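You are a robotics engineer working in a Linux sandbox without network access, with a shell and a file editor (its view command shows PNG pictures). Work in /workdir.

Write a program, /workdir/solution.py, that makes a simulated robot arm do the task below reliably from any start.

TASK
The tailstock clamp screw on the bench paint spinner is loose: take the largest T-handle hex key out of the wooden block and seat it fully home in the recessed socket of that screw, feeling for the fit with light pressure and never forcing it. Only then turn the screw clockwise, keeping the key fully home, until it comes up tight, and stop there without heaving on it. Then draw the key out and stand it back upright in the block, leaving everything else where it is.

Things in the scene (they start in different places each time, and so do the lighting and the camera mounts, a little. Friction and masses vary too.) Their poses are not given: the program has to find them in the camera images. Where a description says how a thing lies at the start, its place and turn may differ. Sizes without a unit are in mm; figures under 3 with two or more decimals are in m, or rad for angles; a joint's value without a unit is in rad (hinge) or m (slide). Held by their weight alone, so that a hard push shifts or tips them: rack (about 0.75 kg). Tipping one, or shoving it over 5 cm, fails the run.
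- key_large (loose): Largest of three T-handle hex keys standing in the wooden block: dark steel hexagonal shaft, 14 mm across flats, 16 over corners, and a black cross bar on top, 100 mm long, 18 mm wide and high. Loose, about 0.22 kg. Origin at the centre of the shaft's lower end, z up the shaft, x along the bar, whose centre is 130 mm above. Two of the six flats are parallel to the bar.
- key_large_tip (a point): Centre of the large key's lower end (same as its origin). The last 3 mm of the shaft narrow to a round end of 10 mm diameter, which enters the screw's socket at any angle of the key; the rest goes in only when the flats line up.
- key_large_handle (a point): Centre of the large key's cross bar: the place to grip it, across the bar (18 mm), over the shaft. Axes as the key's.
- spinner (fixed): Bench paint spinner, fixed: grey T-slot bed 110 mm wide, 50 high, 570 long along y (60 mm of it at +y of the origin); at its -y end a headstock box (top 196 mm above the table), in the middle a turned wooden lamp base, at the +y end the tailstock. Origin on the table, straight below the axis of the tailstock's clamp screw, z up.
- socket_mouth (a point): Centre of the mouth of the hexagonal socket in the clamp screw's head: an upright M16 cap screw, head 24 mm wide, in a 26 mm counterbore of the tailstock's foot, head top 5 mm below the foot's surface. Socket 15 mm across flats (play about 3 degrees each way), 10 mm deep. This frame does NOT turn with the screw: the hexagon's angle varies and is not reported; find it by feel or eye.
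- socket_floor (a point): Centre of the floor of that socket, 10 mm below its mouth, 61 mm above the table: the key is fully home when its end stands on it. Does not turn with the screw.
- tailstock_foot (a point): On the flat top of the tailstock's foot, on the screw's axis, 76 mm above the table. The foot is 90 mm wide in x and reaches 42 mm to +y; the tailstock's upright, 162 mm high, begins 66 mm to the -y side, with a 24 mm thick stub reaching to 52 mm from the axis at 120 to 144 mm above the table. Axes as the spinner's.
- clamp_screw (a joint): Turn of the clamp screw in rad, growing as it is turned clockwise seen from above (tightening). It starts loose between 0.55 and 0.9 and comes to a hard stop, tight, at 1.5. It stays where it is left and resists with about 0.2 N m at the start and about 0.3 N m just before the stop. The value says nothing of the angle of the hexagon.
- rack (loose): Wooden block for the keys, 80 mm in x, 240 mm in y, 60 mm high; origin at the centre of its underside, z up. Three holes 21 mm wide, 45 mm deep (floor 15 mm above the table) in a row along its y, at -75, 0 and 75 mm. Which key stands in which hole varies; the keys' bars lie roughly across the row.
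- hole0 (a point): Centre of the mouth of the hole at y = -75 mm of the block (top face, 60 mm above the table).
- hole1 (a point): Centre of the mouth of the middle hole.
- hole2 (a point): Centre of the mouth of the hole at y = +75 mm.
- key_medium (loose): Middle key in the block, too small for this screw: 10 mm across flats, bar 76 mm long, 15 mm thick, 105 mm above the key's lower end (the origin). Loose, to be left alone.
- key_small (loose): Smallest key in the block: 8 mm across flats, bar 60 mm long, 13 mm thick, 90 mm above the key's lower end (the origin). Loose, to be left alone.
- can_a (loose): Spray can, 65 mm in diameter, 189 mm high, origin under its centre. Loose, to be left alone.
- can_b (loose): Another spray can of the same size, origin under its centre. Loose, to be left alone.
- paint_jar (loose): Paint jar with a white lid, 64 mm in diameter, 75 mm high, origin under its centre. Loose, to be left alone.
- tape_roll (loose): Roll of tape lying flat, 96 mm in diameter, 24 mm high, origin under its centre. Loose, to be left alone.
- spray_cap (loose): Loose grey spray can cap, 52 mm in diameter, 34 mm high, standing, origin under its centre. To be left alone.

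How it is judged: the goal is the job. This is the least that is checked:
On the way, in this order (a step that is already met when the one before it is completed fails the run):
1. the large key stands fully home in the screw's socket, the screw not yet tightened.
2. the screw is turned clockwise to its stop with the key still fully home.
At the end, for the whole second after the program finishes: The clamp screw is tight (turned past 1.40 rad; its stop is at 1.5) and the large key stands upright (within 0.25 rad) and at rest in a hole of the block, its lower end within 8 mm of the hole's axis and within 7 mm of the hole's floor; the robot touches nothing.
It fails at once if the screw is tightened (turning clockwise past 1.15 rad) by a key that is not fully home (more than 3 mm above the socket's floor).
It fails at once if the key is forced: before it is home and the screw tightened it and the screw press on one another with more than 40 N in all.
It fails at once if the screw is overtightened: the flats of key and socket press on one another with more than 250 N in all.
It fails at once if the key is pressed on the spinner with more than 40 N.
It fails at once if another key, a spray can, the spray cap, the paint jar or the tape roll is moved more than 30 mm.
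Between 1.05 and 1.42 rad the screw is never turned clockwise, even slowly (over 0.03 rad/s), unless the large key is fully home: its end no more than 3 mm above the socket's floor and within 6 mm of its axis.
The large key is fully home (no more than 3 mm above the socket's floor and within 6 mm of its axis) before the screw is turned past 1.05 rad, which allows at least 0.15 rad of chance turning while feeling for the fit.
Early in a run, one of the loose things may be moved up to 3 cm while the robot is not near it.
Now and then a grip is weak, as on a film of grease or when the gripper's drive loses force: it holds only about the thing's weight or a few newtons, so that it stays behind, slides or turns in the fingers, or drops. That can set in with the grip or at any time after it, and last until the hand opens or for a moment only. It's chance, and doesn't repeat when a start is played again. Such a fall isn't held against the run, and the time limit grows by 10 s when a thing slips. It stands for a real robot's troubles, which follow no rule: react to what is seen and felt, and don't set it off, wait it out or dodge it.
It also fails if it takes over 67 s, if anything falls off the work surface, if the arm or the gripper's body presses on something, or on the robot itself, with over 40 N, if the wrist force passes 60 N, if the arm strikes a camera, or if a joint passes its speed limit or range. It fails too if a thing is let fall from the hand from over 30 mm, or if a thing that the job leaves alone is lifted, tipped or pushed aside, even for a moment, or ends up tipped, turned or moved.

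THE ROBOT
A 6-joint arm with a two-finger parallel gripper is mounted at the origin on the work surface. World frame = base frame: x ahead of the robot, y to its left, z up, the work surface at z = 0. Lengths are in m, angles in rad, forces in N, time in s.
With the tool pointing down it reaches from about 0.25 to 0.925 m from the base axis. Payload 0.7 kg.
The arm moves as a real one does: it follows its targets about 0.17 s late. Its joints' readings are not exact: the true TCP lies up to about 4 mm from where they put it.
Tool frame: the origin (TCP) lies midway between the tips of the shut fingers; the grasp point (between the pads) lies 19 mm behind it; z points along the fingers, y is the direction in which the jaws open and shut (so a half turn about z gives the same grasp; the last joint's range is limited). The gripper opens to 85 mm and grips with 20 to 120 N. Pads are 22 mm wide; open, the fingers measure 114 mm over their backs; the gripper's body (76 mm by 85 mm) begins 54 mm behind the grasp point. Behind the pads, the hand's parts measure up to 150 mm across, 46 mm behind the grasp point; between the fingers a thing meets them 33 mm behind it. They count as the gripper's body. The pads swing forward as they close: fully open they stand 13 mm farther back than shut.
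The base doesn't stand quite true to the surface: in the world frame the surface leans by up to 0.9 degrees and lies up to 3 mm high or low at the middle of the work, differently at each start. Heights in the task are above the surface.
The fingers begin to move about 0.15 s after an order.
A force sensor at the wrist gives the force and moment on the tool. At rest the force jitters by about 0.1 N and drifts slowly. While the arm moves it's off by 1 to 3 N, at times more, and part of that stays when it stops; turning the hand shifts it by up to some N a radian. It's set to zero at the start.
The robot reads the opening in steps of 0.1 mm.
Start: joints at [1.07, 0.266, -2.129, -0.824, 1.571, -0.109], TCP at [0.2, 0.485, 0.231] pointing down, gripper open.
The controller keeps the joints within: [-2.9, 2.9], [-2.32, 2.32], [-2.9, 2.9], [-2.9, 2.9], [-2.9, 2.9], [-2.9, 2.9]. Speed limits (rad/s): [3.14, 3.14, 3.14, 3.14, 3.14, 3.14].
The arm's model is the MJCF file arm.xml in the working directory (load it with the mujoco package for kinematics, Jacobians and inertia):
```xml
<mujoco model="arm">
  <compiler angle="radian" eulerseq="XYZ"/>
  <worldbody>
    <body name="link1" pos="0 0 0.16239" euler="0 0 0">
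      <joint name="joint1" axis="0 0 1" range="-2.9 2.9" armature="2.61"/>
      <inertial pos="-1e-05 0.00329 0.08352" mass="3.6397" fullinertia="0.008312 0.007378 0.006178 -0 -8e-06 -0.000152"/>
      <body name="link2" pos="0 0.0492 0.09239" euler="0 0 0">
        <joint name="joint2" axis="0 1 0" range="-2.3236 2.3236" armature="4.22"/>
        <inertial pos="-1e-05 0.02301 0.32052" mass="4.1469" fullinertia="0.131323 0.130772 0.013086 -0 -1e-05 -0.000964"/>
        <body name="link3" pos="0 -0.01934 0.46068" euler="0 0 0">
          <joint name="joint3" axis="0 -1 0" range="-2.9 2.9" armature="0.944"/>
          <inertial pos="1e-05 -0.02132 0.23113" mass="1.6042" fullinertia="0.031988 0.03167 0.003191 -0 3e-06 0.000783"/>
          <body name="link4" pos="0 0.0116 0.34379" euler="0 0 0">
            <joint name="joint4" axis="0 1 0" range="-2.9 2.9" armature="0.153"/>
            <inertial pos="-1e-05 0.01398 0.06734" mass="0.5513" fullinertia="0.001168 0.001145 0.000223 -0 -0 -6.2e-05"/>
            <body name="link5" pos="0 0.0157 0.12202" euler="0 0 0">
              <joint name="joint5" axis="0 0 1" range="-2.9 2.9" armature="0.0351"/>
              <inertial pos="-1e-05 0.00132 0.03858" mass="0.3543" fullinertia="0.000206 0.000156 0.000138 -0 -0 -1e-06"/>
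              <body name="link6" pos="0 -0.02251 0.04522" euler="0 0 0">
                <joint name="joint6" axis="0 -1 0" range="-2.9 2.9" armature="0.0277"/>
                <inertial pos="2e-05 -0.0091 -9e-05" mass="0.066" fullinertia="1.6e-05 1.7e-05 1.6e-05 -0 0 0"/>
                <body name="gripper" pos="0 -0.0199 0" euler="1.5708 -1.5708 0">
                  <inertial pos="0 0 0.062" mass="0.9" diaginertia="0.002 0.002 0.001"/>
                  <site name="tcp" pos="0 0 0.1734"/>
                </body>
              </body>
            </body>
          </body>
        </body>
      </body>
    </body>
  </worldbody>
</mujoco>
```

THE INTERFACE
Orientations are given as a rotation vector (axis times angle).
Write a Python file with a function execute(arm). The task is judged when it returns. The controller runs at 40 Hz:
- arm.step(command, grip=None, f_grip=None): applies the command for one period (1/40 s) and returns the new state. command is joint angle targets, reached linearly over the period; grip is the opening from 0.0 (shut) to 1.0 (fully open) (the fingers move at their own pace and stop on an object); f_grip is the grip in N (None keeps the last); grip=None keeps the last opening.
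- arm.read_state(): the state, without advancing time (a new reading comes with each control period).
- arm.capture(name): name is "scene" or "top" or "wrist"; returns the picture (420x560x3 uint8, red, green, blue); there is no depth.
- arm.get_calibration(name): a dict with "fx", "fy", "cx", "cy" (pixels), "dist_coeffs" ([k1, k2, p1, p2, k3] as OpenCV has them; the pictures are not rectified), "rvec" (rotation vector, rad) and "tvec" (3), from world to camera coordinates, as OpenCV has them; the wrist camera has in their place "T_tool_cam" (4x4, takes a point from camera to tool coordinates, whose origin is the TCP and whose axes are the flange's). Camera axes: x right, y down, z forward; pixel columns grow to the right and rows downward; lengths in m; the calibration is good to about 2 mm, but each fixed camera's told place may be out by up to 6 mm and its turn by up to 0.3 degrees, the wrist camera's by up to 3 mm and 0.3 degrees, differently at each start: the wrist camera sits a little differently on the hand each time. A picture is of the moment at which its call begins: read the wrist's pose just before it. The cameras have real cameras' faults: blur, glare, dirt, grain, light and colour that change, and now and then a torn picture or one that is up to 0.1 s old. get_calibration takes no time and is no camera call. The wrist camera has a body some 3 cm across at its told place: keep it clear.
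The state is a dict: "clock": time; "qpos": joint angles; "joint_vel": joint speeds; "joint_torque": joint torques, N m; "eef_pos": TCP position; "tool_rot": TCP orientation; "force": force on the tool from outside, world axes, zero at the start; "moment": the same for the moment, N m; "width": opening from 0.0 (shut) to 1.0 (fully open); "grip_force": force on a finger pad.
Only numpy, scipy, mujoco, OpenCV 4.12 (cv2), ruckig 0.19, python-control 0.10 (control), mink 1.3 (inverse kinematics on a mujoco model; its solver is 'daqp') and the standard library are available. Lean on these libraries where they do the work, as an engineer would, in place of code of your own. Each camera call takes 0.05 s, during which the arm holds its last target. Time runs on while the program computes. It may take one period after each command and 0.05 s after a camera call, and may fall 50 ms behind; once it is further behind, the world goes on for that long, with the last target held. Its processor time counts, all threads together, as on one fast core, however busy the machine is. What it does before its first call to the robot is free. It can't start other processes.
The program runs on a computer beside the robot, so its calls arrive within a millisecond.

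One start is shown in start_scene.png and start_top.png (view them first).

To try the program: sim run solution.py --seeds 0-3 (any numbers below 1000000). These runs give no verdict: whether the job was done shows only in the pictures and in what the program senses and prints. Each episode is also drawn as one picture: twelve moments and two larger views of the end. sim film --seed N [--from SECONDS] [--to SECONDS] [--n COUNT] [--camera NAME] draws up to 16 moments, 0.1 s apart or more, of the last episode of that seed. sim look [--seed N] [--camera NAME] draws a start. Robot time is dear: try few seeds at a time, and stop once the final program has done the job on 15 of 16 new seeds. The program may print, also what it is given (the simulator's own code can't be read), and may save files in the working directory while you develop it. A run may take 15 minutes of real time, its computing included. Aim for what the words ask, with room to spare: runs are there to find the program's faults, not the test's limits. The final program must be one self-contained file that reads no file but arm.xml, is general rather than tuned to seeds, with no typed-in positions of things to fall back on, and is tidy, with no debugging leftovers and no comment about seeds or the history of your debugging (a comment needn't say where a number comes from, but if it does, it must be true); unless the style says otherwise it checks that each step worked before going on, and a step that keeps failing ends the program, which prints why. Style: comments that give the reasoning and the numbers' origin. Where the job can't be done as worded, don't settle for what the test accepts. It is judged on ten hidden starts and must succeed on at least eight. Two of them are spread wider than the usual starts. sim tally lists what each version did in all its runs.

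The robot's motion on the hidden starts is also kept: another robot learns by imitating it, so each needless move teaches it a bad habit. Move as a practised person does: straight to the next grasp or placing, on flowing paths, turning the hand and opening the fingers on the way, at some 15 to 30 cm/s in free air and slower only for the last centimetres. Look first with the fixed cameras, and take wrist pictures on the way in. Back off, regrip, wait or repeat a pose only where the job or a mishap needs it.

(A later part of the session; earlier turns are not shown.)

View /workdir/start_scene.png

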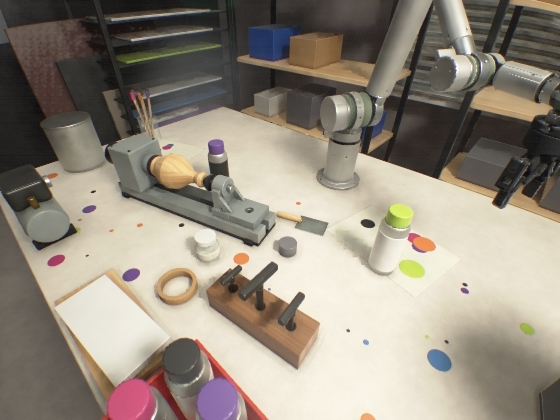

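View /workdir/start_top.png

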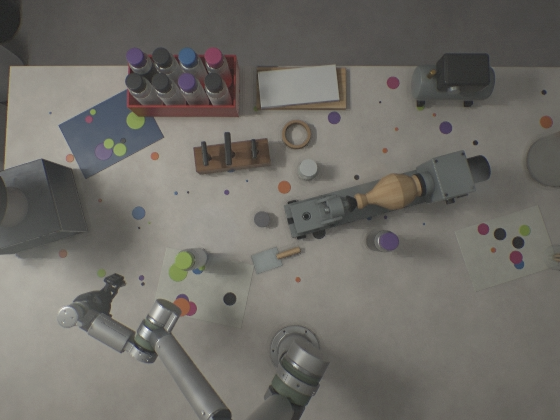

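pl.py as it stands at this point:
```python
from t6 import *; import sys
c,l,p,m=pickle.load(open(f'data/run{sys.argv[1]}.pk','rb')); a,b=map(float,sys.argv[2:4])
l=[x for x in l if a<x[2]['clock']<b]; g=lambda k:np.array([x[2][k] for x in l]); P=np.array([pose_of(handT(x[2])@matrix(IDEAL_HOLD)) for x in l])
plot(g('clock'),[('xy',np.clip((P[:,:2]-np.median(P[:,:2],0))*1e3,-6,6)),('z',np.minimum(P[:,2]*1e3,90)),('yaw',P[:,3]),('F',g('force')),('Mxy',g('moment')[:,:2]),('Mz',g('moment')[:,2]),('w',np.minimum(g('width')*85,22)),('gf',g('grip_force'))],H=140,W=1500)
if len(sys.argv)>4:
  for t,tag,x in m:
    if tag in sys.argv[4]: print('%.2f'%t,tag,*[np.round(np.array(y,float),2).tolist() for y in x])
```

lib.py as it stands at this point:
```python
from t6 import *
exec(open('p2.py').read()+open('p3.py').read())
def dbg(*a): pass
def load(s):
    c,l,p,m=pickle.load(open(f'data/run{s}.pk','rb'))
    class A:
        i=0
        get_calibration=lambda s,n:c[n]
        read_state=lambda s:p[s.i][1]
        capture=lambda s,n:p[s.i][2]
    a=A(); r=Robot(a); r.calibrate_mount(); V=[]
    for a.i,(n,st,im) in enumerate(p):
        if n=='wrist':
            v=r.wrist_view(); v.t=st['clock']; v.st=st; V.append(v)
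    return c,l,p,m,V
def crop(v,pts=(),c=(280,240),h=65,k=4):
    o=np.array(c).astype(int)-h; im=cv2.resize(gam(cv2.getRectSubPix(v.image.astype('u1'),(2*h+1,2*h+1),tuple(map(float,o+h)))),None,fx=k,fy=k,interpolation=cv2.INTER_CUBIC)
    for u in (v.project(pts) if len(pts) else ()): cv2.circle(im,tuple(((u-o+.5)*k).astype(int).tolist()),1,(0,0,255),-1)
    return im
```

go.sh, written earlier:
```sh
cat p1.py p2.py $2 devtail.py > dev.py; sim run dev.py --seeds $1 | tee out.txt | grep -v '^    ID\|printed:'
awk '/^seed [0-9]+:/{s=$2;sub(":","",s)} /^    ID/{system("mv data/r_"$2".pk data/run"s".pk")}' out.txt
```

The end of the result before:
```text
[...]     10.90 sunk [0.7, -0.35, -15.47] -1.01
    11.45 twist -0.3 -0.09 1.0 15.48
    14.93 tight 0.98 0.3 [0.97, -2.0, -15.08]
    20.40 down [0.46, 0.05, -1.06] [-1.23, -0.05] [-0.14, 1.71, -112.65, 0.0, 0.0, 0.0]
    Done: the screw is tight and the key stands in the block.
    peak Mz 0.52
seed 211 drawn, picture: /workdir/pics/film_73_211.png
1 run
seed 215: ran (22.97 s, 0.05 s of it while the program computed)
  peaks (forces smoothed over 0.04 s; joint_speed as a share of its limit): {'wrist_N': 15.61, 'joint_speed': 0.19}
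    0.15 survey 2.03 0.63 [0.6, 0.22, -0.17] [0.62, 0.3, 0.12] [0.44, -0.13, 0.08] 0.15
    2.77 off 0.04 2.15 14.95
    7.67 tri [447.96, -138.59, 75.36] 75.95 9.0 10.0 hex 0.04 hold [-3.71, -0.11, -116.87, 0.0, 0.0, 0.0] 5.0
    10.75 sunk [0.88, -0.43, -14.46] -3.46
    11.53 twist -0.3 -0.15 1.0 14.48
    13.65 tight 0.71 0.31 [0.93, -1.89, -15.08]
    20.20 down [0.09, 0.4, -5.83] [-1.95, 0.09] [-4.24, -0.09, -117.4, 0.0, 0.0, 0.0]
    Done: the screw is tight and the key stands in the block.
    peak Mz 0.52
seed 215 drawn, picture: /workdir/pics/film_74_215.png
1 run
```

```bash
cd /workdir && md5sum solution.py && sim run solution.py --seeds 216-219 | grep -v printed:
```

```text
df8acce4f6dc8b3cd5ebd7c2f90bc64b  solution.py
seed 216: ran (24.21 s, 0.06 s of it while the program computed)
  peaks (forces smoothed over 0.04 s; joint_speed as a share of its limit): {'wrist_N': 10.49, 'joint_speed': 0.28}
    Done: the screw is tight and the key stands in the block.
seed 217: ran (21.33 s, 0.06 s of it while the program computed)
  peaks (forces smoothed over 0.04 s; joint_speed as a share of its limit): {'wrist_N': 10.38, 'joint_speed': 0.22}
    Done: the screw is tight and the key stands in the block.
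seed 218: ran (22.82 s, 0.07 s of it while the program computed)
  peaks (forces smoothed over 0.04 s; joint_speed as a share of its limit): {'wrist_N': 11.47, 'joint_speed': 0.26}
    Done: the screw is tight and the key stands in the block.
seed 219: ran (22.42 s, 0.07 s of it while the program computed)
  peaks (forces smoothed over 0.04 s; joint_speed as a share of its limit): {'wrist_N': 13.67, 'joint_speed': 0.2}
    Done: the screw is tight and the key stands in the block.
seed 216 drawn, picture: /workdir/pics/film_78_216.png
seed 217 drawn, picture: /workdir/pics/film_78_217.png
seed 218 drawn, picture: /workdir/pics/film_78_218.png
seed 219 drawn, picture: /workdir/pics/film_78_219.png
4 run
```

```bash
cd /workdir && sim run solution.py --seeds 220-223 | grep -v printed:
```

```text
seed 220: ran (21.51 s, 0.06 s of it while the program computed)
  peaks (forces smoothed over 0.04 s; joint_speed as a share of its limit): {'wrist_N': 15.1, 'joint_speed': 0.17}
    Done: the screw is tight and the key stands in the block.
seed 221: ran (25.07 s, 0.07 s of it while the program computed)
  peaks (forces smoothed over 0.04 s; joint_speed as a share of its limit): {'wrist_N': 14.38, 'joint_speed': 0.25}
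    The key is loose in the fingers: gripping it again.
    Done: the screw is tight and the key stands in the block.
seed 222: ran (22.28 s, 0.06 s of it while the program computed)
  peaks (forces smoothed over 0.04 s; joint_speed as a share of its limit): {'wrist_N': 14.88, 'joint_speed': 0.21}
    Done: the screw is tight and the key stands in the block.
seed 223: ran (57.63 s, 0.06 s of it while the program computed)
  peaks (forces smoothed over 0.04 s; joint_speed as a share of its limit): {'wrist_N': 14.36, 'joint_speed': 0.33}
    Mishap: the key does not go home in the socket
    Mishap: the key did not go into its hole
    Mishap: the key did not go into its hole
    Mishap: the key did not go into its hole
    Stopped: too many mishaps
seed 220 drawn, picture: /workdir/pics/film_82_220.png
seed 221 drawn, picture: /workdir/pics/film_82_221.png
seed 222 drawn, picture: /workdir/pics/film_82_222.png
seed 223 drawn, picture: /workdir/pics/film_82_223.png
4 run
```

View /workdir/pics/film_82_223.png

```bash
cd /workdir && sim film --seed 223 --from 2.5 --to 13 --n 16 --camera wrist | tail -1
```

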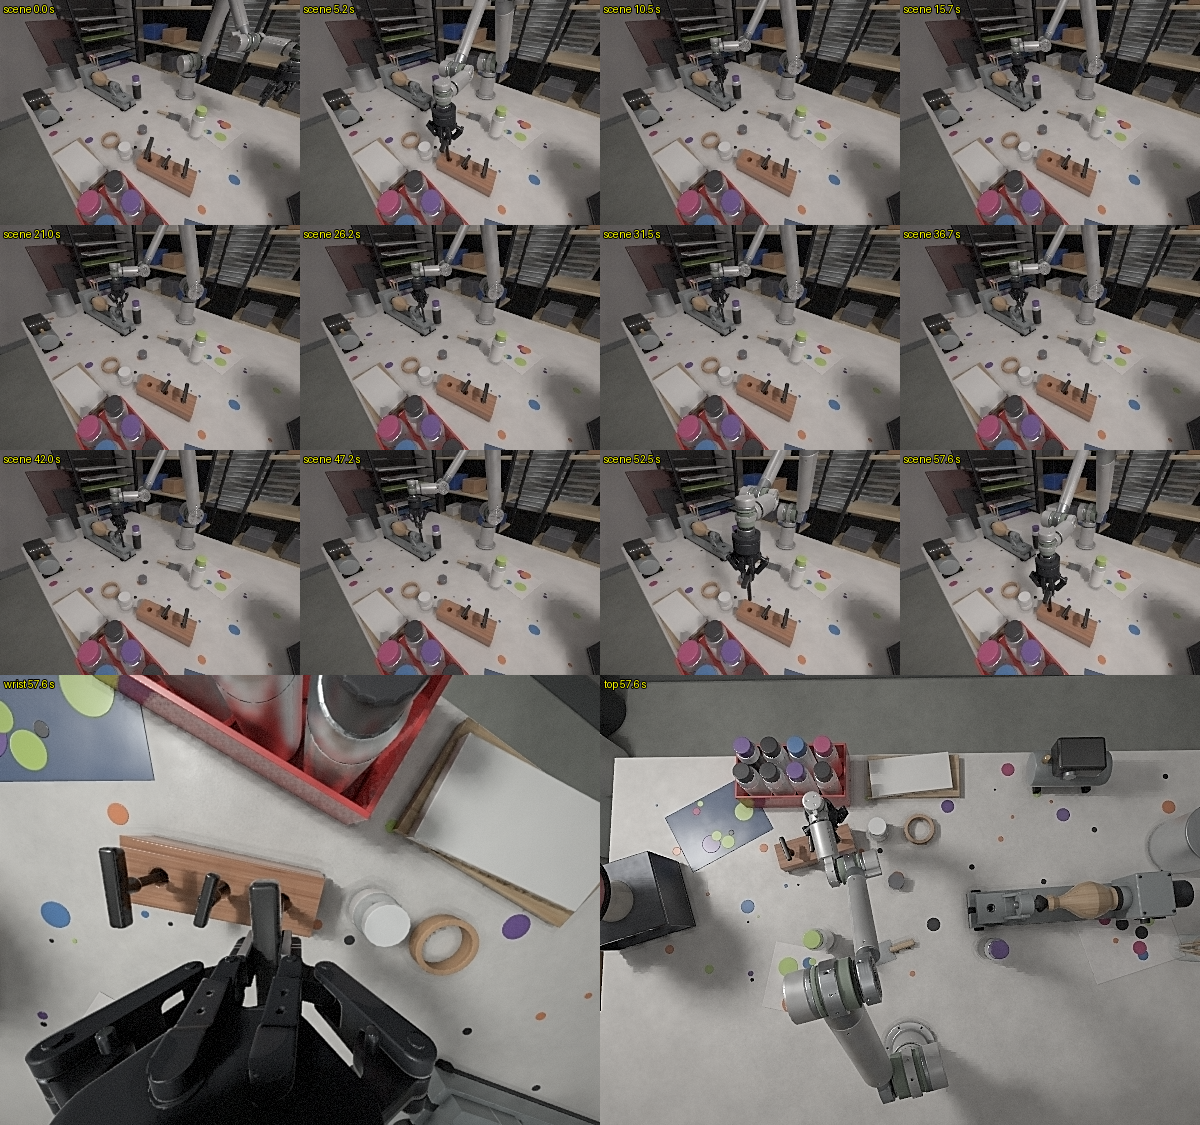

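```text
picture: /workdir/pics/part_4_223.png
```

View /workdir/pics/part_4_223.png

```bash
cd /workdir && sim film --seed 223 --from 12 --to 57 --n 16 --camera wrist | tail -1; cat > inj_stop.py <<'EOF'

_st0=Robot.step
def _step0(s):
    if s.state['clock']>26: raise Failure('dev stop')
    _st0(s)
Robot.step=_step0
EOF
sh go.sh 223 inj_stop.py; python pl.py 223 3 26 hold,sight,open
```

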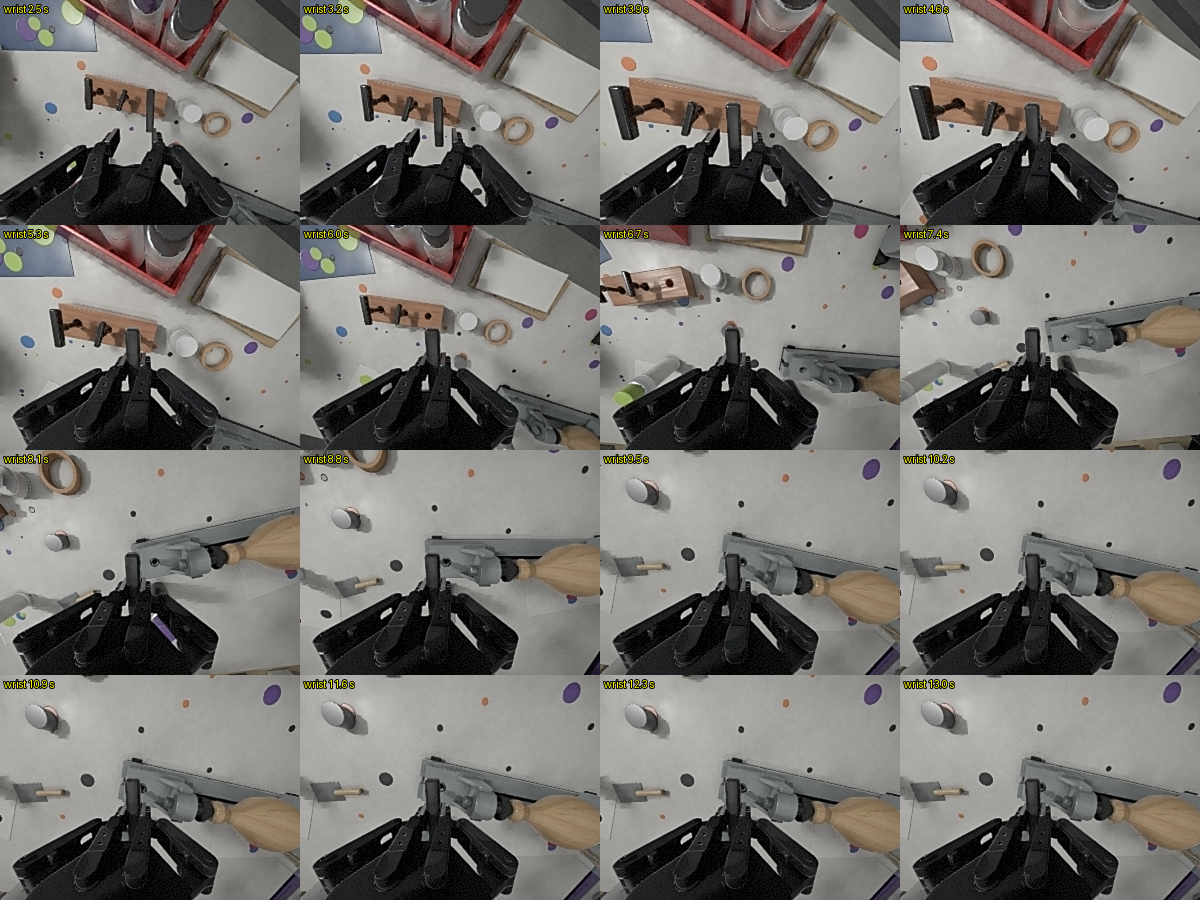

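```text
picture: /workdir/pics/part_5_223.png
seed 223: ran (27.32 s, 0.05 s of it while the program computed)
  peaks (forces smoothed over 0.04 s; joint_speed as a share of its limit): {'wrist_N': 10.36, 'joint_speed': 0.28}
    0.15 survey 2.01 0.7 [0.63, 0.3, 0.28] [0.65, 0.23, 0.48] [0.43, -0.24, 0.08] 0.15
    3.02 off 1.28 13.14 12.6
    8.18 tri [425.11, -246.62, 71.66] 73.6 9.0 10.0 hex 0.1 hold [0.0, 0.0, -111.0, 0.0, 0.0, 0.0] 0.0
    12.60 rub 0.0 -0.62 [0.14, -2.17, 0.59]
    16.85 rub 0.0 -1.2 [-1.18, -1.83, 0.75]
    21.20 rub 0.0 -1.35 [-3.32, -0.04, 1.03]
    24.10 rub 1.0 -1.35 [-0.2, -3.22, -0.18]
    24.85 sunk [-0.43, -3.01, -2.7] 17.01
    25.62 twist 0.15 0.15 0.0 2.86
    25.80 sunk [-0.2, -2.86, -2.93] 26.33
    Stopped: dev stop
    peak Mz 0.04
seed 223 drawn, picture: /workdir/pics/film_83_223.png
1 run
2.12 sight [643.6, 224.87, 13.82, 494.43] 0.9 1.15
2.27 sight [643.99, 223.63, 13.89, 495.78] 0.91 1.16
2.42 sight [644.1, 222.85, 13.91, 499.82] 0.92 0.86
2.58 sight [653.98, 214.28, 14.34, 523.41] 0.87 0.76
2.73 sight [644.78, 220.56, 11.57, 497.17] 0.96 1.14
2.88 sight [644.83, 220.61, 11.96, 500.19] 1.0 1.22
3.02 sight [644.52, 220.47, 11.51, 501.1] 1.0 1.23
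6.12 hold [0.18, 5.76, -108.76, -1.02, -0.22, 42.56] 0.8 -0.01
6.28 hold [0.82, 5.82, -108.81, -1.04, -5.16, 42.94] 0.73 -0.0
6.42 hold [2.89, 4.37, -110.25, -1.77, -5.84, 32.33] 0.67 0.02
6.58 hold [4.22, 7.05, -109.22, -1.25, -12.07, 52.26] 0.72 0.03
6.72 hold [19.17, 2.5, -112.62, -0.56, -145.68, 18.19] 0.53 0.19
6.72 open [426.6, -246.39, 73.6] 1.0 [119.71, 243.65, 77.99]
6.88 hold [0.32, 5.7, -109.17, -1.45, -3.74, 42.27] 0.72 0.01
6.88 open [425.86, -247.09, 73.6] 1.0 [101.23, 206.98, 77.99]
7.03 hold [3.27, 5.97, -109.64, -2.03, -6.49, 44.56] 0.69 0.01
7.03 open [425.87, -246.66, 73.6] 0.93 [82.03, 169.19, 77.99]
7.17 hold [2.63, 6.12, -109.69, -2.31, -2.4, 45.8] 0.83 0.0
7.17 open [425.17, -247.4, 73.6] 1.0 [63.55, 132.63, 77.95]
7.33 hold [1.7, 5.94, -109.42, -2.32, 4.6, 44.45] 0.77 -0.0
7.33 open [424.59, -247.77, 73.6] 1.0 [46.05, 97.04, 76.37]
7.47 hold [2.75, 6.1, -109.84, -1.87, -3.6, 45.7] 0.79 -0.07
7.47 open [425.2, -247.89, 73.6] 0.97 [30.98, 67.79, 70.59]
7.62 open [425.72, -246.52, 73.6] 1.0 [21.05, 48.09, 57.78]
7.78 open [425.62, -246.61, 73.6] 1.0 [16.8, 40.73, 42.69]
7.92 open [426.46, -247.66, 73.6] 1.0 [14.16, 39.13, 30.33]
8.07 open [425.61, -246.8, 73.6] 0.95 [12.74, 35.43, 23.17]
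```

```bash
cd /workdir && python pl.py 223 2.5 9 rack; cp m.png m2.png; cat > q.py <<'EOF'
from lib import *
c,l,p,m,V=load(223)
told=TOOL_TO_HAND@c['wrist']['T_tool_cam'];print((V[-1].in_hand.T-told)[:3,3].round(4)*1e3, told[:3,3],np.median([x[2]['width']*85 for x in l if 6<x[2]['clock']<7]))
pads = [grid([-0.011, 0.011], [side * 0.0425, side * 0.05], [0.013, 0.05]) for side in (-1, 1)]
v=V[0].in_hand; pts,_=outline(v,np.eye(4),pads,[])
ims=[crop(v,pts,v.project(pads[0]).mean(0)),crop(v,pts,v.project(pads[1]).mean(0))]
at=lambda t:min(V,key=lambda y:abs(y.t-t+.05))
v=at(3.02); r=[x for t,g,x in m if g=='rack'][-1][0]/1e3
pts=np.vstack([apply(matrix(upright([*r[:2],0],r[2])),grid([-.04,.04],np.linspace(-.12,.12,30),[.06]))]+[h+ring(.0105,0,20) for h in holes_of(r)])
ims.append(cv2.resize(crop(v,pts,(230,200),130,2),(524,524)))
v=at(7.17).in_hand; T=matrix(np.array([2.63, 6.12, -109.69, -2.31, -2.4, 45.8])/1e3)
pts,_=outline(v,T,[BAR,SHAFT],[]); ims.append(crop(v,apply(T,pts),(260,240)))
ims.append(crop(v,(),(260,240))); ims.append(crop(at(6.42),(),(260,240)))
cv2.imwrite('m.png',np.vstack([np.hstack(ims[:3]),np.hstack(ims[3:])]))
EOF
python q.py
```

View /workdir/m.png

View /workdir/m2.png

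```text
2.12 rack [623.79, 290.45, 288.72] 0.64
2.27 rack [624.48, 290.32, 290.39] 0.75
2.42 rack [625.47, 291.0, 285.02] 0.84
2.58 rack [635.09, 284.82, 270.18] 0.79
2.73 rack [629.67, 278.41, 285.36] 0.75
2.88 rack [629.39, 279.1, 286.69] 0.74
3.02 rack [629.1, 280.47, 286.33] 0.76
[2.4 0.4 1.1] [ 0.07 -0.02  0.14] 16.94824355971897
```

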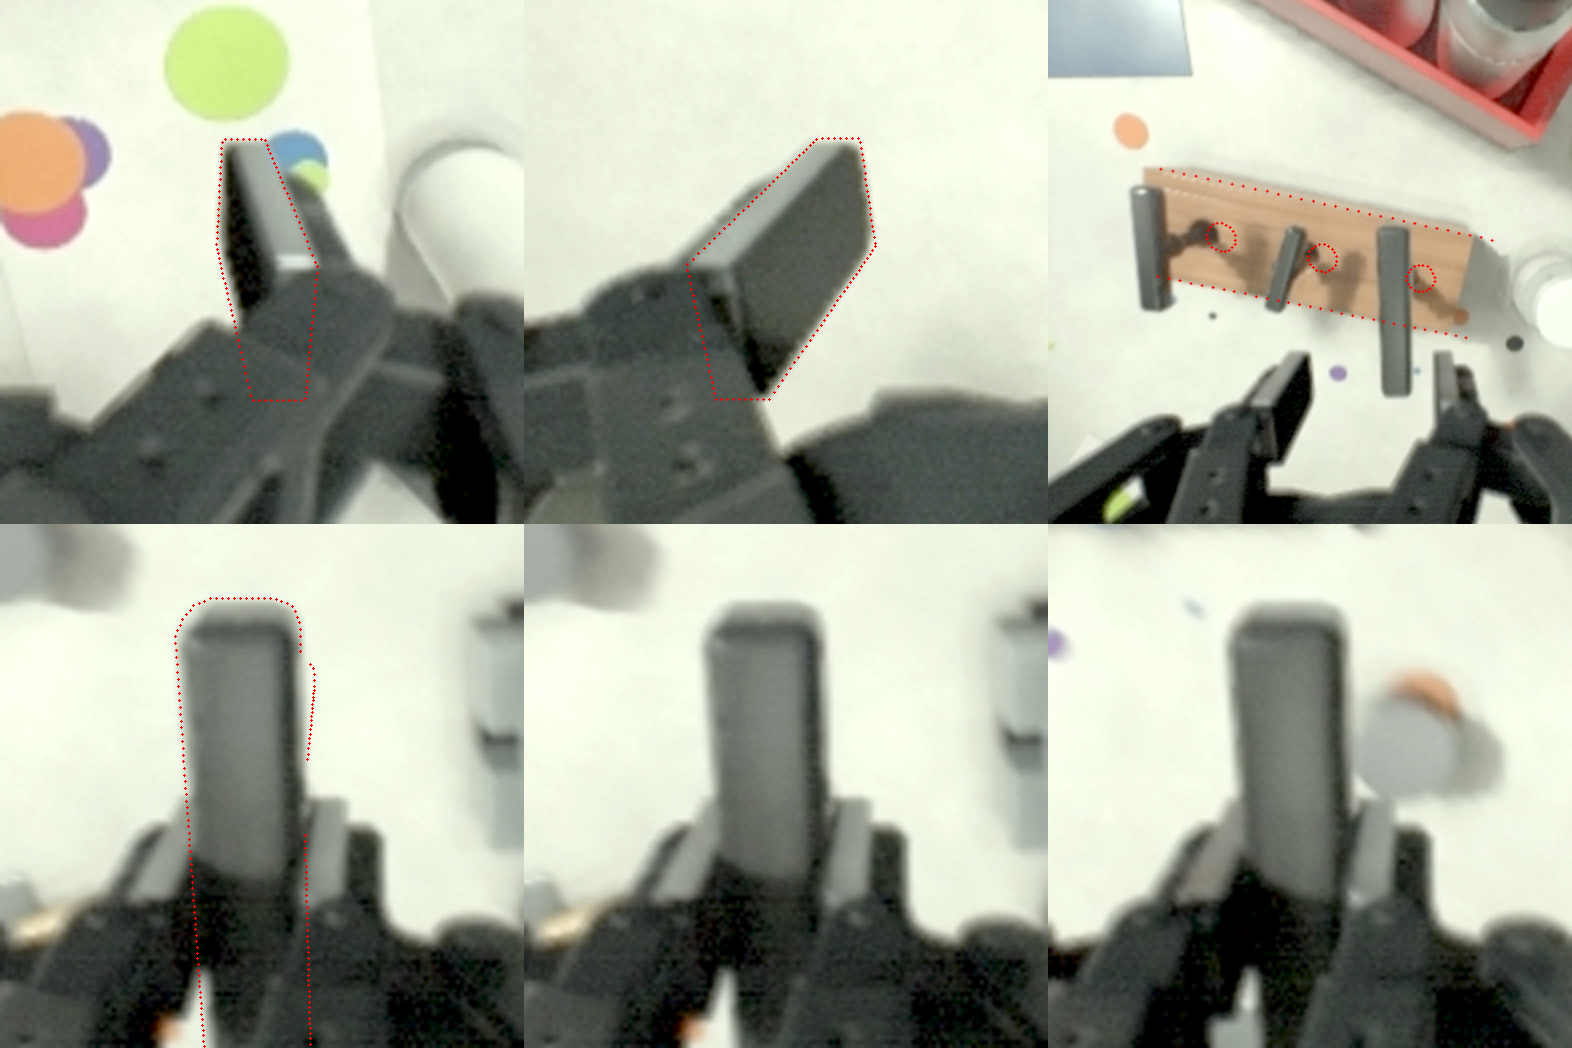

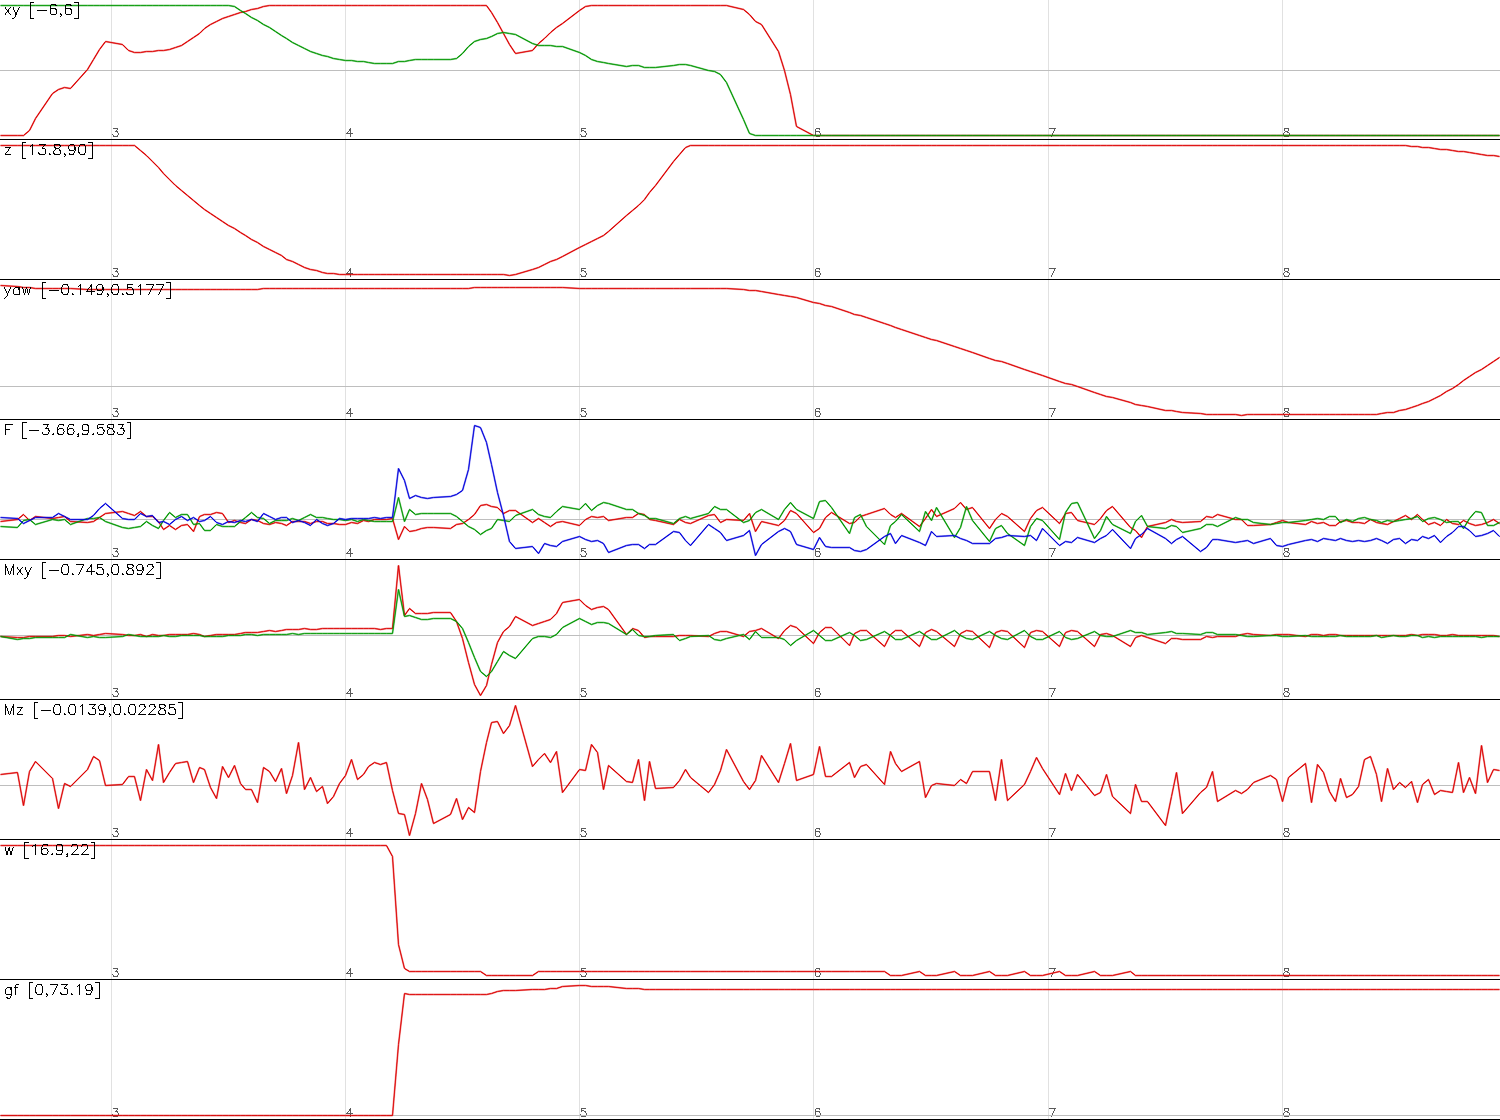

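```bash
cd /workdir && cat > q.py <<'EOF'
from lib import *
import glob,re
D=[]
for f in sorted(glob.glob('data/run*.pk')):
    s=int(re.findall(r'\d+',f)[0])
    try: c,l,p,m,V=load(s)
    except Exception: continue
    off=[(t,x) for t,g,x in m if g=='off']
    if not off: continue
    H=[x for t,g,x in m if g=='hold' and len(x)==3]
    S=[x[0] for t,g,x in m if g=='sight' and t<=off[0][0] and x[1]>.55]
    k0=np.median(S[-3:],0)/1e3
    R=[(t,x) for t,g,x in m if g=='rack']
    if not R: continue
    def err(r):
        h=holes_of(r)[:,:2]-k0[:2]; d=h[np.linalg.norm(h,axis=1).argmin()]; return round(float(d@[-np.sin(r[2]),np.cos(r[2])]*1e3))
    print(s,np.round(off[0][1][:2],1),'holds',len(H),sum(x[1]>.8 and x[2]>.12 for x in H),'hidden',sum(x[0][1]>4 and x[2]<.12 for x in H),[err(x[0]/1e3) for t,x in R if x[1]>.5])
    for t,x in R:
        v=min(V,key=lambda y:abs(y.t-t+.05))
        if abs(v.t-t+.05)<.04: D.append((s,t,v.image.astype('u1'),v.cal,v.T,v.hand,v.st['width'],k0,x[0]/1e3))
pickle.dump(D,open('data/racks.pkl','wb'))
EOF
python q.py
```

```text
0 [-3.9 -3.1] holds 0 0 hidden 0 [3, -1, 2, 3, 4, 4, -15, -4, 1, 4, 4, 4, 3, 4, 4]
107 [-3.4 -0.7] holds 16 16 hidden 0 [-2, -2, -2, -2, -1, -1, 0, -10, -4, 1, -1]
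11 [-4.3  1.8] holds 8 7 hidden 0 [1, 0, -1, -1, -1, -2, -1]
119 [-3.3 -2.1] holds 8 8 hidden 0 [-1, -1, -1, 0, 0, 0, 0, 1, 2, 2, 1, -5, 10, 1, 0, 2, 1, 1, -5, -2, -5, -1, 2, 1, 1, -8, -3, -1, 2]
12 [-2.  2.] holds 15 14 hidden 0 [-4, -3, -3, -2, -1, -2, -2, -2, -9, -14, -5, -2]
123 [ 0.1 -1.2] holds 14 14 hidden 0 [-1, 0, 0, 1, 1, 1, 1, -1, -1, -1, 1]
127 [-1.2 -0.2] holds 12 11 hidden 0 [-2, -2, 2, 2, 1, 0, 0, -2, -2, 1, 0]
13 [-0.6  0.8] holds 9 9 hidden 0 [13, -1, -2, -1, -3, -1, -1, -1, -4, -10, -14, -1]
14 [-1.1  2.7] holds 12 12 hidden 0 [-6, -4, 0, -1, -3, -3, -3, -6, 4, -3, -2]
15 [-0.1 -0.9] holds 4 4 hidden 0 [1, 1, 1, 1, 1, 1, 1, 1, -2, 0, 1]
16 [-1.8  1.2] holds 12 11 hidden 0 [-2, -8, -1, -2, -1, -1, -1, -9, -5, -4, -2]
17 [-1.3 -0.4] holds 14 14 hidden 0 [0, -1, -1, 0, 0, 1, 1, 0, 0, 8, 6, 0]
18 [-1.2  0.6] holds 8 8 hidden 0 [-4, -17, -2, -1, -1, 0, -1, -2, -1, -1, 0]
19 [-2.2 -0.2] holds 15 12 hidden 0 [0, 0, 0, 0, 0, 0, 0, 2, 0, 0, 0]
20 [-1.7  1.6] holds 8 8 hidden 0 [-3, -3, -3, -1, -1, -1, -1, 0, -9, -20, -1]
202 [-1.8 -3.7] holds 16 12 hidden 0 [2, 2, 2, 2, 3, 3, 3, 0, 2, 3, 2]
21 [1.3 0.9] holds 2 1 hidden 0 [-4, -3, -1, -1, -1, -1, -1, -2, 0, 3, 1]
211 [-0.5  0.7] holds 12 11 hidden 0 [-1, -1, -1, -1, -1, -1, -1, 12, -7, -12, 0]
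215 [0.  2.1] holds 10 10 hidden 0 [1, 0, -1, -1, -2, -3, -2, -5, 4, -6, -2]
22 [-1.7  0.8] holds 13 12 hidden 0 [0, 0, 0, -1, -1, -1, -1, -2, -1, 0, -1]
223 [ 1.3 13.1] holds 10 0 hidden 9 [-2, -2, -2, -10, -15, -15, -13]
3 [-2.9  0.5] holds 0 0 hidden 0 [12, 0, 0, -1, -3, -1, -1, -15, -1, -2, -3, -2, -2, -2, -2, -1, -1]
4 [0.2 1.2] holds 0 0 hidden 0 [-3, -2, -1, -1, -1, -1, -1, -7, -1, -3, -3]
5 [ 0.6 -0.8] holds 0 0 hidden 0 [0, 0, 0, 1, -1, 1, 1, 0, 1, -1, 0]
6 [-1.1  0.9] holds 0 0 hidden 0 [-3, -2, -2, -2, -1, -1, -1, -8, -5, -5, -4, -6, -6, -4]
7 [-1.1  0. ] holds 0 0 hidden 0 [1, 0, 0, 1, 0, 0, 0, 0, 1, 0, 0, 1]
8 [-0.3  1.6] holds 0 0 hidden 0 [-21, -2, -2, -2, -2, -2, -2, -20, -9, -11, -1]
9 [1.  1.3] holds 0 0 hidden 0 [-1, -3, -3, -2, -2, -1, -1, -12, -5, -5, -2]
```

```bash
cd /workdir && cat > q.py <<'EOF'
from lib import *
D=pickle.load(open('data/racks.pkl','rb')); out={}; ims=[]
for s,t,im,cal,T,hand,w,k0,r in D:
    v=View(im,cal,T)
    def err(r):
        h=holes_of(r)[:,:2]-k0[:2]; d=h[np.linalg.norm(h,axis=1).argmin()]; return round(float(d@[-np.sin(r[2]),np.cos(r[2])]*1e3))
    ratio=cv2.GaussianBlur(250*(v.image[...,2]+8)/(v.image[...,0]+8),(0,0),.8)
    P=r+np.outer(np.arange(-20,21)*.001,[-np.sin(r[2]),np.cos(r[2]),0])
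    xs=np.linspace(-.034,.034,12)
    sc=v.probe(ratio,P,grid(xs,[-.125,-.122,.122,.125],[.06])).mean(1)-v.probe(ratio,P,grid(xs,[-.115,-.118,.118,.115],[.06])).mean(1)
    r2=P[sc.argmax()]
    out.setdefault(s,[]).append((err(r),err(r2)))
    if abs(err(r2))>7 and len(ims)<12:
        pts=apply(matrix(upright([*r2[:2],0],r2[2])),grid(np.linspace(-.04,.04,8),[-.12,.12],[.06]))
        ims.append(cv2.resize(crop(v,pts,v.project(pts).mean(0),95,2),(380,380)))
for s,o in out.items(): print(s,' '.join('%d/%d'%x for x in o))
a=np.abs(np.vstack(list(out.values()))); print((a>6).sum(0),a.mean(0))
while len(ims)%4: ims.append(ims[0]*0)
cv2.imwrite('m.png',np.vstack([np.hstack(ims[i:i+4]) for i in range(0,len(ims),4)]))
EOF
python q.py
```

View /workdir/m.png

```text
0 3/1 -1/1 2/2 3/2 4/2 4/2 -15/-10 -4/1 1/-4 4/1 4/3 4/3 3/2 4/2 4/1
107 -2/3 -2/1 -2/0 -2/-1 -1/-1 -1/-2 0/-1 -10/-10 -4/-5 1/0 -1/-1
11 1/19 0/-1 -1/-1 -1/-1 -1/-1 -2/-2 -1/-1
119 -1/0 -1/0 -1/0 0/0 0/0 0/0 0/0 1/1 2/1 2/0 1/0 -5/-5 10/10 1/1 0/1 2/1 1/0 1/0
12 -4/-2 -3/-2 -3/-2 -2/-2 -1/-1 -2/-2 -2/-2 -2/-2 -9/-6 -14/-13 -5/-6 -2/-2
123 -1/0 0/1 0/0 1/1 1/1 1/1 1/1 -1/-12 -1/1 -1/0 1/1
127 -2/-2 -2/5 2/4 2/2 1/1 0/0 0/0 -2/-2 -2/-2 1/1 0/1
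13 13/15 -1/0 -2/-1 -1/-1 -3/-3 -1/-1 -1/-1 -1/-1 -4/-3 -10/-8 -14/-15 -1/-1
14 -6/-6 -4/-3 0/1 -1/-1 -3/-1 -3/-2 -3/-3 -6/-6 4/5 -3/-4 -2/-2
15 1/3 1/3 1/2 1/1 1/1 1/1 1/1 1/3 -2/-1 0/0 1/1
16 -2/-1 -8/-7 -1/-1 -2/-2 -1/-1 -1/-1 -1/-1 -9/-6 -5/-5 -4/-3 -2/-2
17 0/-4 -1/-1 -1/0 0/0 0/0 1/1 1/1 0/0 0/2 8/8 6/5 0/0
18 -4/-1 -17/-17 -2/-2 -1/-1 -1/-1 0/0 -1/-1 -2/-2 -1/0 -1/-1 0/0
19 0/0 0/0 0/0 0/0 0/0 0/0 0/0 2/1 0/1 0/0 0/0
20 -3/-4 -3/-5 -3/-3 -1/-1 -1/-1 -1/-1 -1/-1 0/-1 -9/-12 -20/-21 -1/-1
202 2/1 2/2 2/3 2/2 3/2 3/2 3/2 0/-2 2/-1 3/0 2/2
21 -4/-4 -3/-2 -1/-16 -1/-9 -1/-3 -1/-2 -1/-2 -2/-2 0/0 3/5 1/1
211 -1/-2 -1/-1 -1/-1 -1/-1 -1/-1 -1/-1 -1/-1 12/14 -7/-7 -12/-14 0/0
215 1/0 0/0 -1/0 -1/0 -2/0 -3/-1 -2/0 -5/-5 4/4 -6/-4 -2/-1
22 0/-1 0/1 0/2 -1/0 -1/1 -1/1 -1/1 -2/-4 -1/-1 0/0 -1/1
223 -2/-3 -2/-1 -2/-1 -10/-10 -15/-16 -15/-15 -13/-13
3 12/3 0/0 0/1 -1/-1 -3/-3 -1/0 -1/-2 -15/-16 -1/3 -2/-4 -3/-4 -2/-1 -2/-1 -2/-1 -2/-1 -1/0 -1/-1
4 -3/-3 -2/-2 -1/0 -1/-17 -1/-15 -1/-14 -1/-13 -7/-5 -1/2 -3/-4 -3/-11
5 0/1 0/1 0/0 1/1 -1/-1 1/1 1/1 0/9 1/0 -1/-8 0/0
6 -3/-2 -2/-2 -2/-2 -2/-2 -1/-2 -1/-2 -1/-2 -8/-9 -5/-6 -5/-7 -4/-5 -6/-7 -6/-6 -4/-5
7 1/1 0/2 0/0 1/1 0/0 0/0 0/0 0/0 1/1 0/0 0/0 1/1
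8 -21/-21 -2/-1 -2/-1 -2/-1 -2/-2 -2/-2 -2/-2 -20/-8 -9/-12 -11/-20 -1/-1
9 -1/1 -3/0 -3/0 -2/0 -2/-1 -1/-1 -1/-1 -12/4 -5/-4 -5/-7 -2/-1
[30 39] [2.59 2.85]
```

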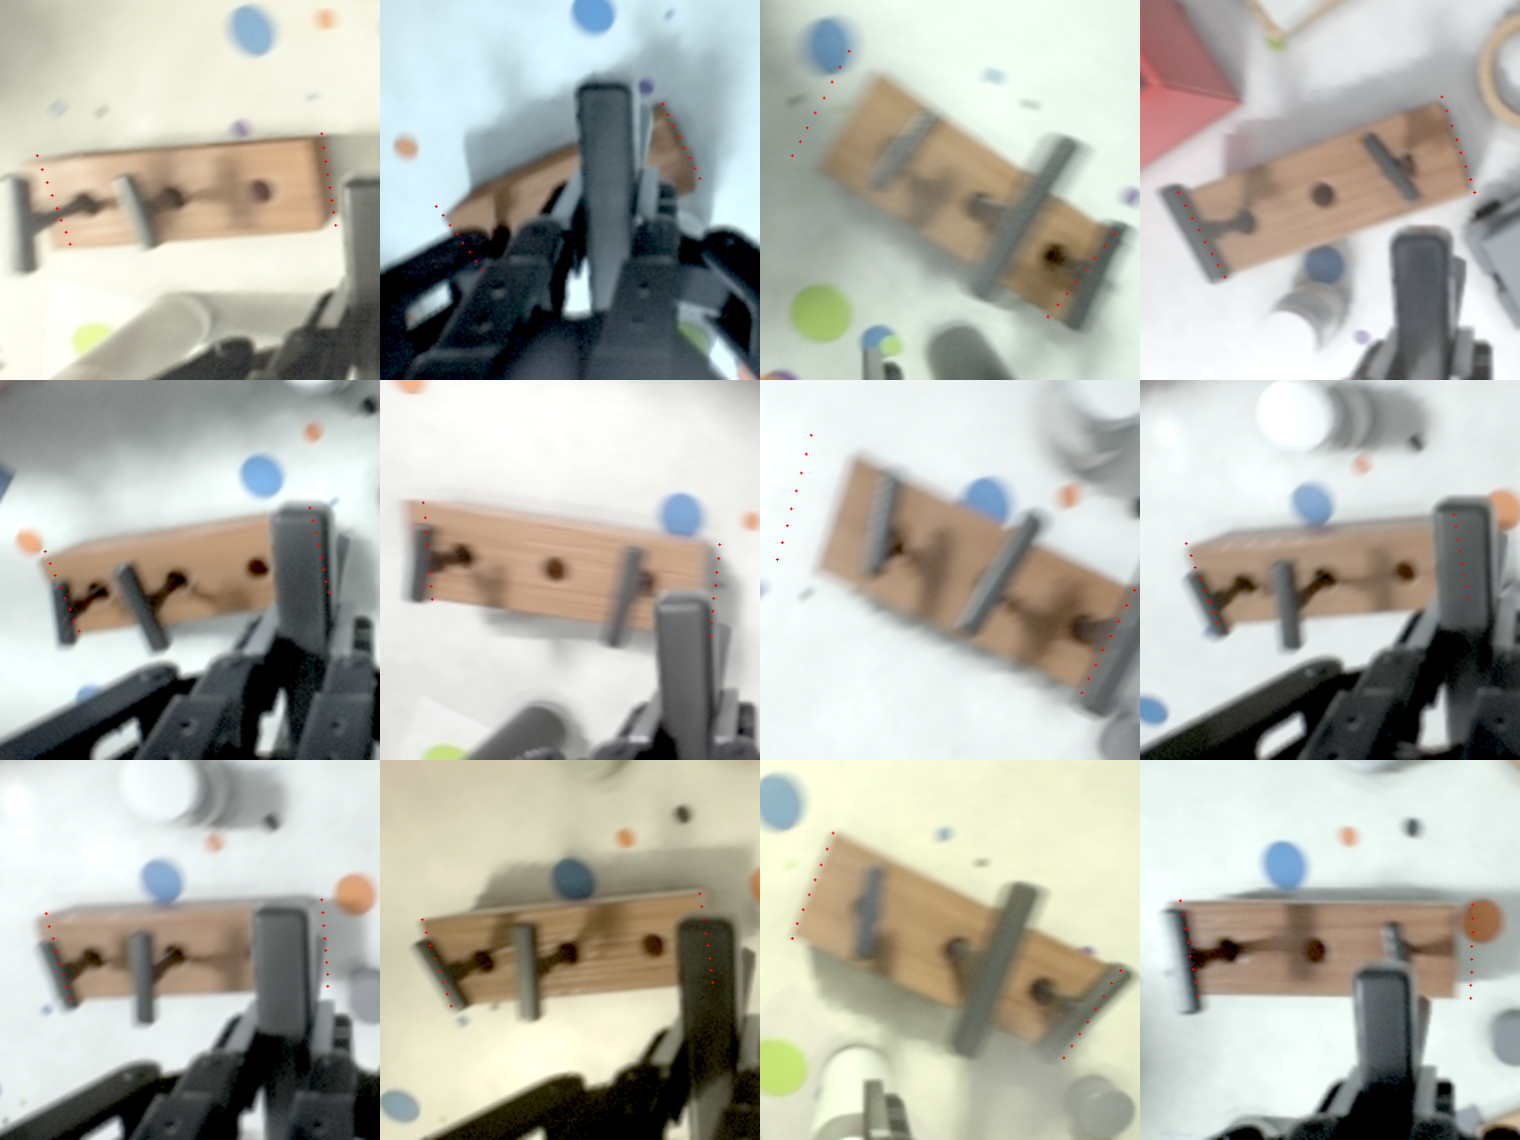

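```bash
cd /workdir && cat > q.py <<'EOF'
from lib import *
D=pickle.load(open('data/racks.pkl','rb')); out={}; ims=[]
for s,t,im,cal,T,hand,w,k0,r in D:
    v=View(im,cal,T)
    def err(r):
        h=holes_of(r)[:,:2]-k0[:2]; d=h[np.linalg.norm(h,axis=1).argmin()]; return round(float(d@[-np.sin(r[2]),np.cos(r[2])]*1e3))
    red,_,blue=v.logs
    P=r+np.outer(np.arange(-24,25)*.001,[-np.sin(r[2]),np.cos(r[2]),0])
    xs=np.linspace(-.036,.036,12)
    O,I=grid(xs,[-.125,-.122,.122,.125],[.06]),grid(xs,[-.115,-.118,.118,.115],[.06])
    st=lambda ch:v.probe(ch,P,O)-v.probe(ch,P,I)
    a,b=st(blue-red),st(blue)
    beyond=v.probe(v.wood,P,grid(xs,[-.14,-.135,-.13,-.125,.125,.13,.135,.14],[.06])).mean(1)
    scs=[np.minimum(a,b).mean(1),(np.maximum(a,0)*np.maximum(b,0)).mean(1),(np.maximum(a,0)*b).mean(1),np.minimum(a,b).clip(0).mean(1)-.2*beyond,np.sqrt(a.clip(0)*b.clip(0)).mean(1)-.3*beyond,(a.clip(0)*b.clip(0)).mean(1)-.1*beyond]
    out.setdefault(s,[]).append([err(r)]+[err(P[sc.argmax()]) for sc in scs])
for s,o in out.items(): print(s,[x for x in o if max(map(abs,x))>7])
a=np.abs(np.vstack(list(out.values()))); print((a>6).sum(0),(a>10).sum(0),a.mean(0))
EOF
python q.py
```

```text
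0 [[-15, -10, -11, -11, -10, -11, -11], [-4, -28, -6, -7, -5, 6, 6]]
107 [[-10, -10, -10, -10, -10, -10, -10]]
11 []
119 [[10, 11, 10, 10, 10, 10, 10]]
12 [[-9, -8, -7, -7, -8, -7, -7], [-14, -4, -12, -13, -12, -6, -12]]
123 []
127 [[-2, -3, -3, -3, -3, 9, -2], [-2, -4, 8, 8, -3, 6, 8]]
13 [[13, 15, -11, -11, 15, 15, -11], [-10, -7, -7, -7, -7, -7, -6], [-14, -12, -15, -13, -12, -10, -12]]
14 [[-3, -8, -8, -8, -8, -6, -8], [4, 7, 8, 8, 7, 8, 8]]
15 [[1, 11, 21, 21, 18, 22, 21]]
16 [[-8, -7, -7, -7, -7, -7, -7], [-9, -32, -10, -11, -6, 14, -6]]
17 [[8, 9, 10, 10, 9, 9, 10]]
18 [[-17, -18, -17, -17, -18, -17, -17]]
19 []
20 [[-9, -11, -9, -9, -10, -9, -9], [-20, -19, -19, -19, -20, -19, -19]]
202 []
21 [[-3, -1, -25, -25, -2, -2, -3], [-1, -16, -15, -15, -16, -15, -15], [-1, -10, -10, -10, -10, -10, -10], [-2, -17, -5, -4, -17, -17, -18], [0, -3, -2, -3, -15, -15, -2], [3, -13, 1, 1, -13, -14, 1]]
211 [[12, -11, 17, 17, 15, 16, 17], [-12, -13, -12, -12, -13, -12, -12], [0, -17, -16, -16, 0, 0, -16]]
215 []
22 []
223 [[-10, -12, -11, -11, -12, -11, -11], [-15, -13, -12, -12, -13, -12, -12], [-15, -12, -12, -12, -12, -12, -12], [-13, -11, -11, -11, -11, -11, -11]]
3 [[12, -3, -2, -2, -2, -1, -2], [0, 1, -23, -24, 1, 1, -23], [-1, 1, -20, -20, 0, 0, -20], [-3, -1, -20, -20, -2, -3, -20], [-1, -17, -16, -16, -1, -1, -16], [-1, -19, -19, -19, -19, -18, -18], [-15, -15, -16, -15, -15, -15, -15], [-1, -22, 6, 5, 4, 5, 5], [-3, -12, -10, -11, -11, -9, -10], [-2, -16, -16, -16, -16, -15, -16], [-2, -20, -19, -19, -19, -19, -19], [-2, -20, -19, -19, -1, -1, -19], [-2, -21, -21, -21, -1, -3, -20], [-1, -17, -16, -16, -17, -16, -16], [-1, 0, -11, -11, -1, -1, -11]]
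4 [[-1, 1, -22, -21, -24, -20, -22], [-1, -16, -15, -15, -15, -15, -15], [-1, -13, -13, -13, -14, -13, -13], [-1, -12, -12, -12, -12, -12, -12], [-1, -10, -11, -10, -11, -10, -10], [-7, 17, 13, 13, 11, 17, 13], [-3, -8, -9, -9, -8, -8, -9]]
5 [[0, 10, 11, 11, 10, 11, 11], [-1, -8, -7, -7, -8, -7, -7]]
6 [[-8, -12, -4, -12, -9, -9, -4]]
7 []
8 [[-21, -22, -22, -22, -22, -21, -21], [-20, -8, -6, -6, -7, -7, -6], [-9, -14, -11, -12, -13, -10, -11], [-11, -7, -18, -7, -7, -7, -7]]
9 [[-12, -15, 5, 5, -14, -14, -13], [-5, -2, -7, -6, -10, -6, -8]]
[30 62 57 60 53 51 56] [17 37 38 39 31 29 37] [2.59 3.81 3.91 3.9  3.4  3.29 3.8 ]
```

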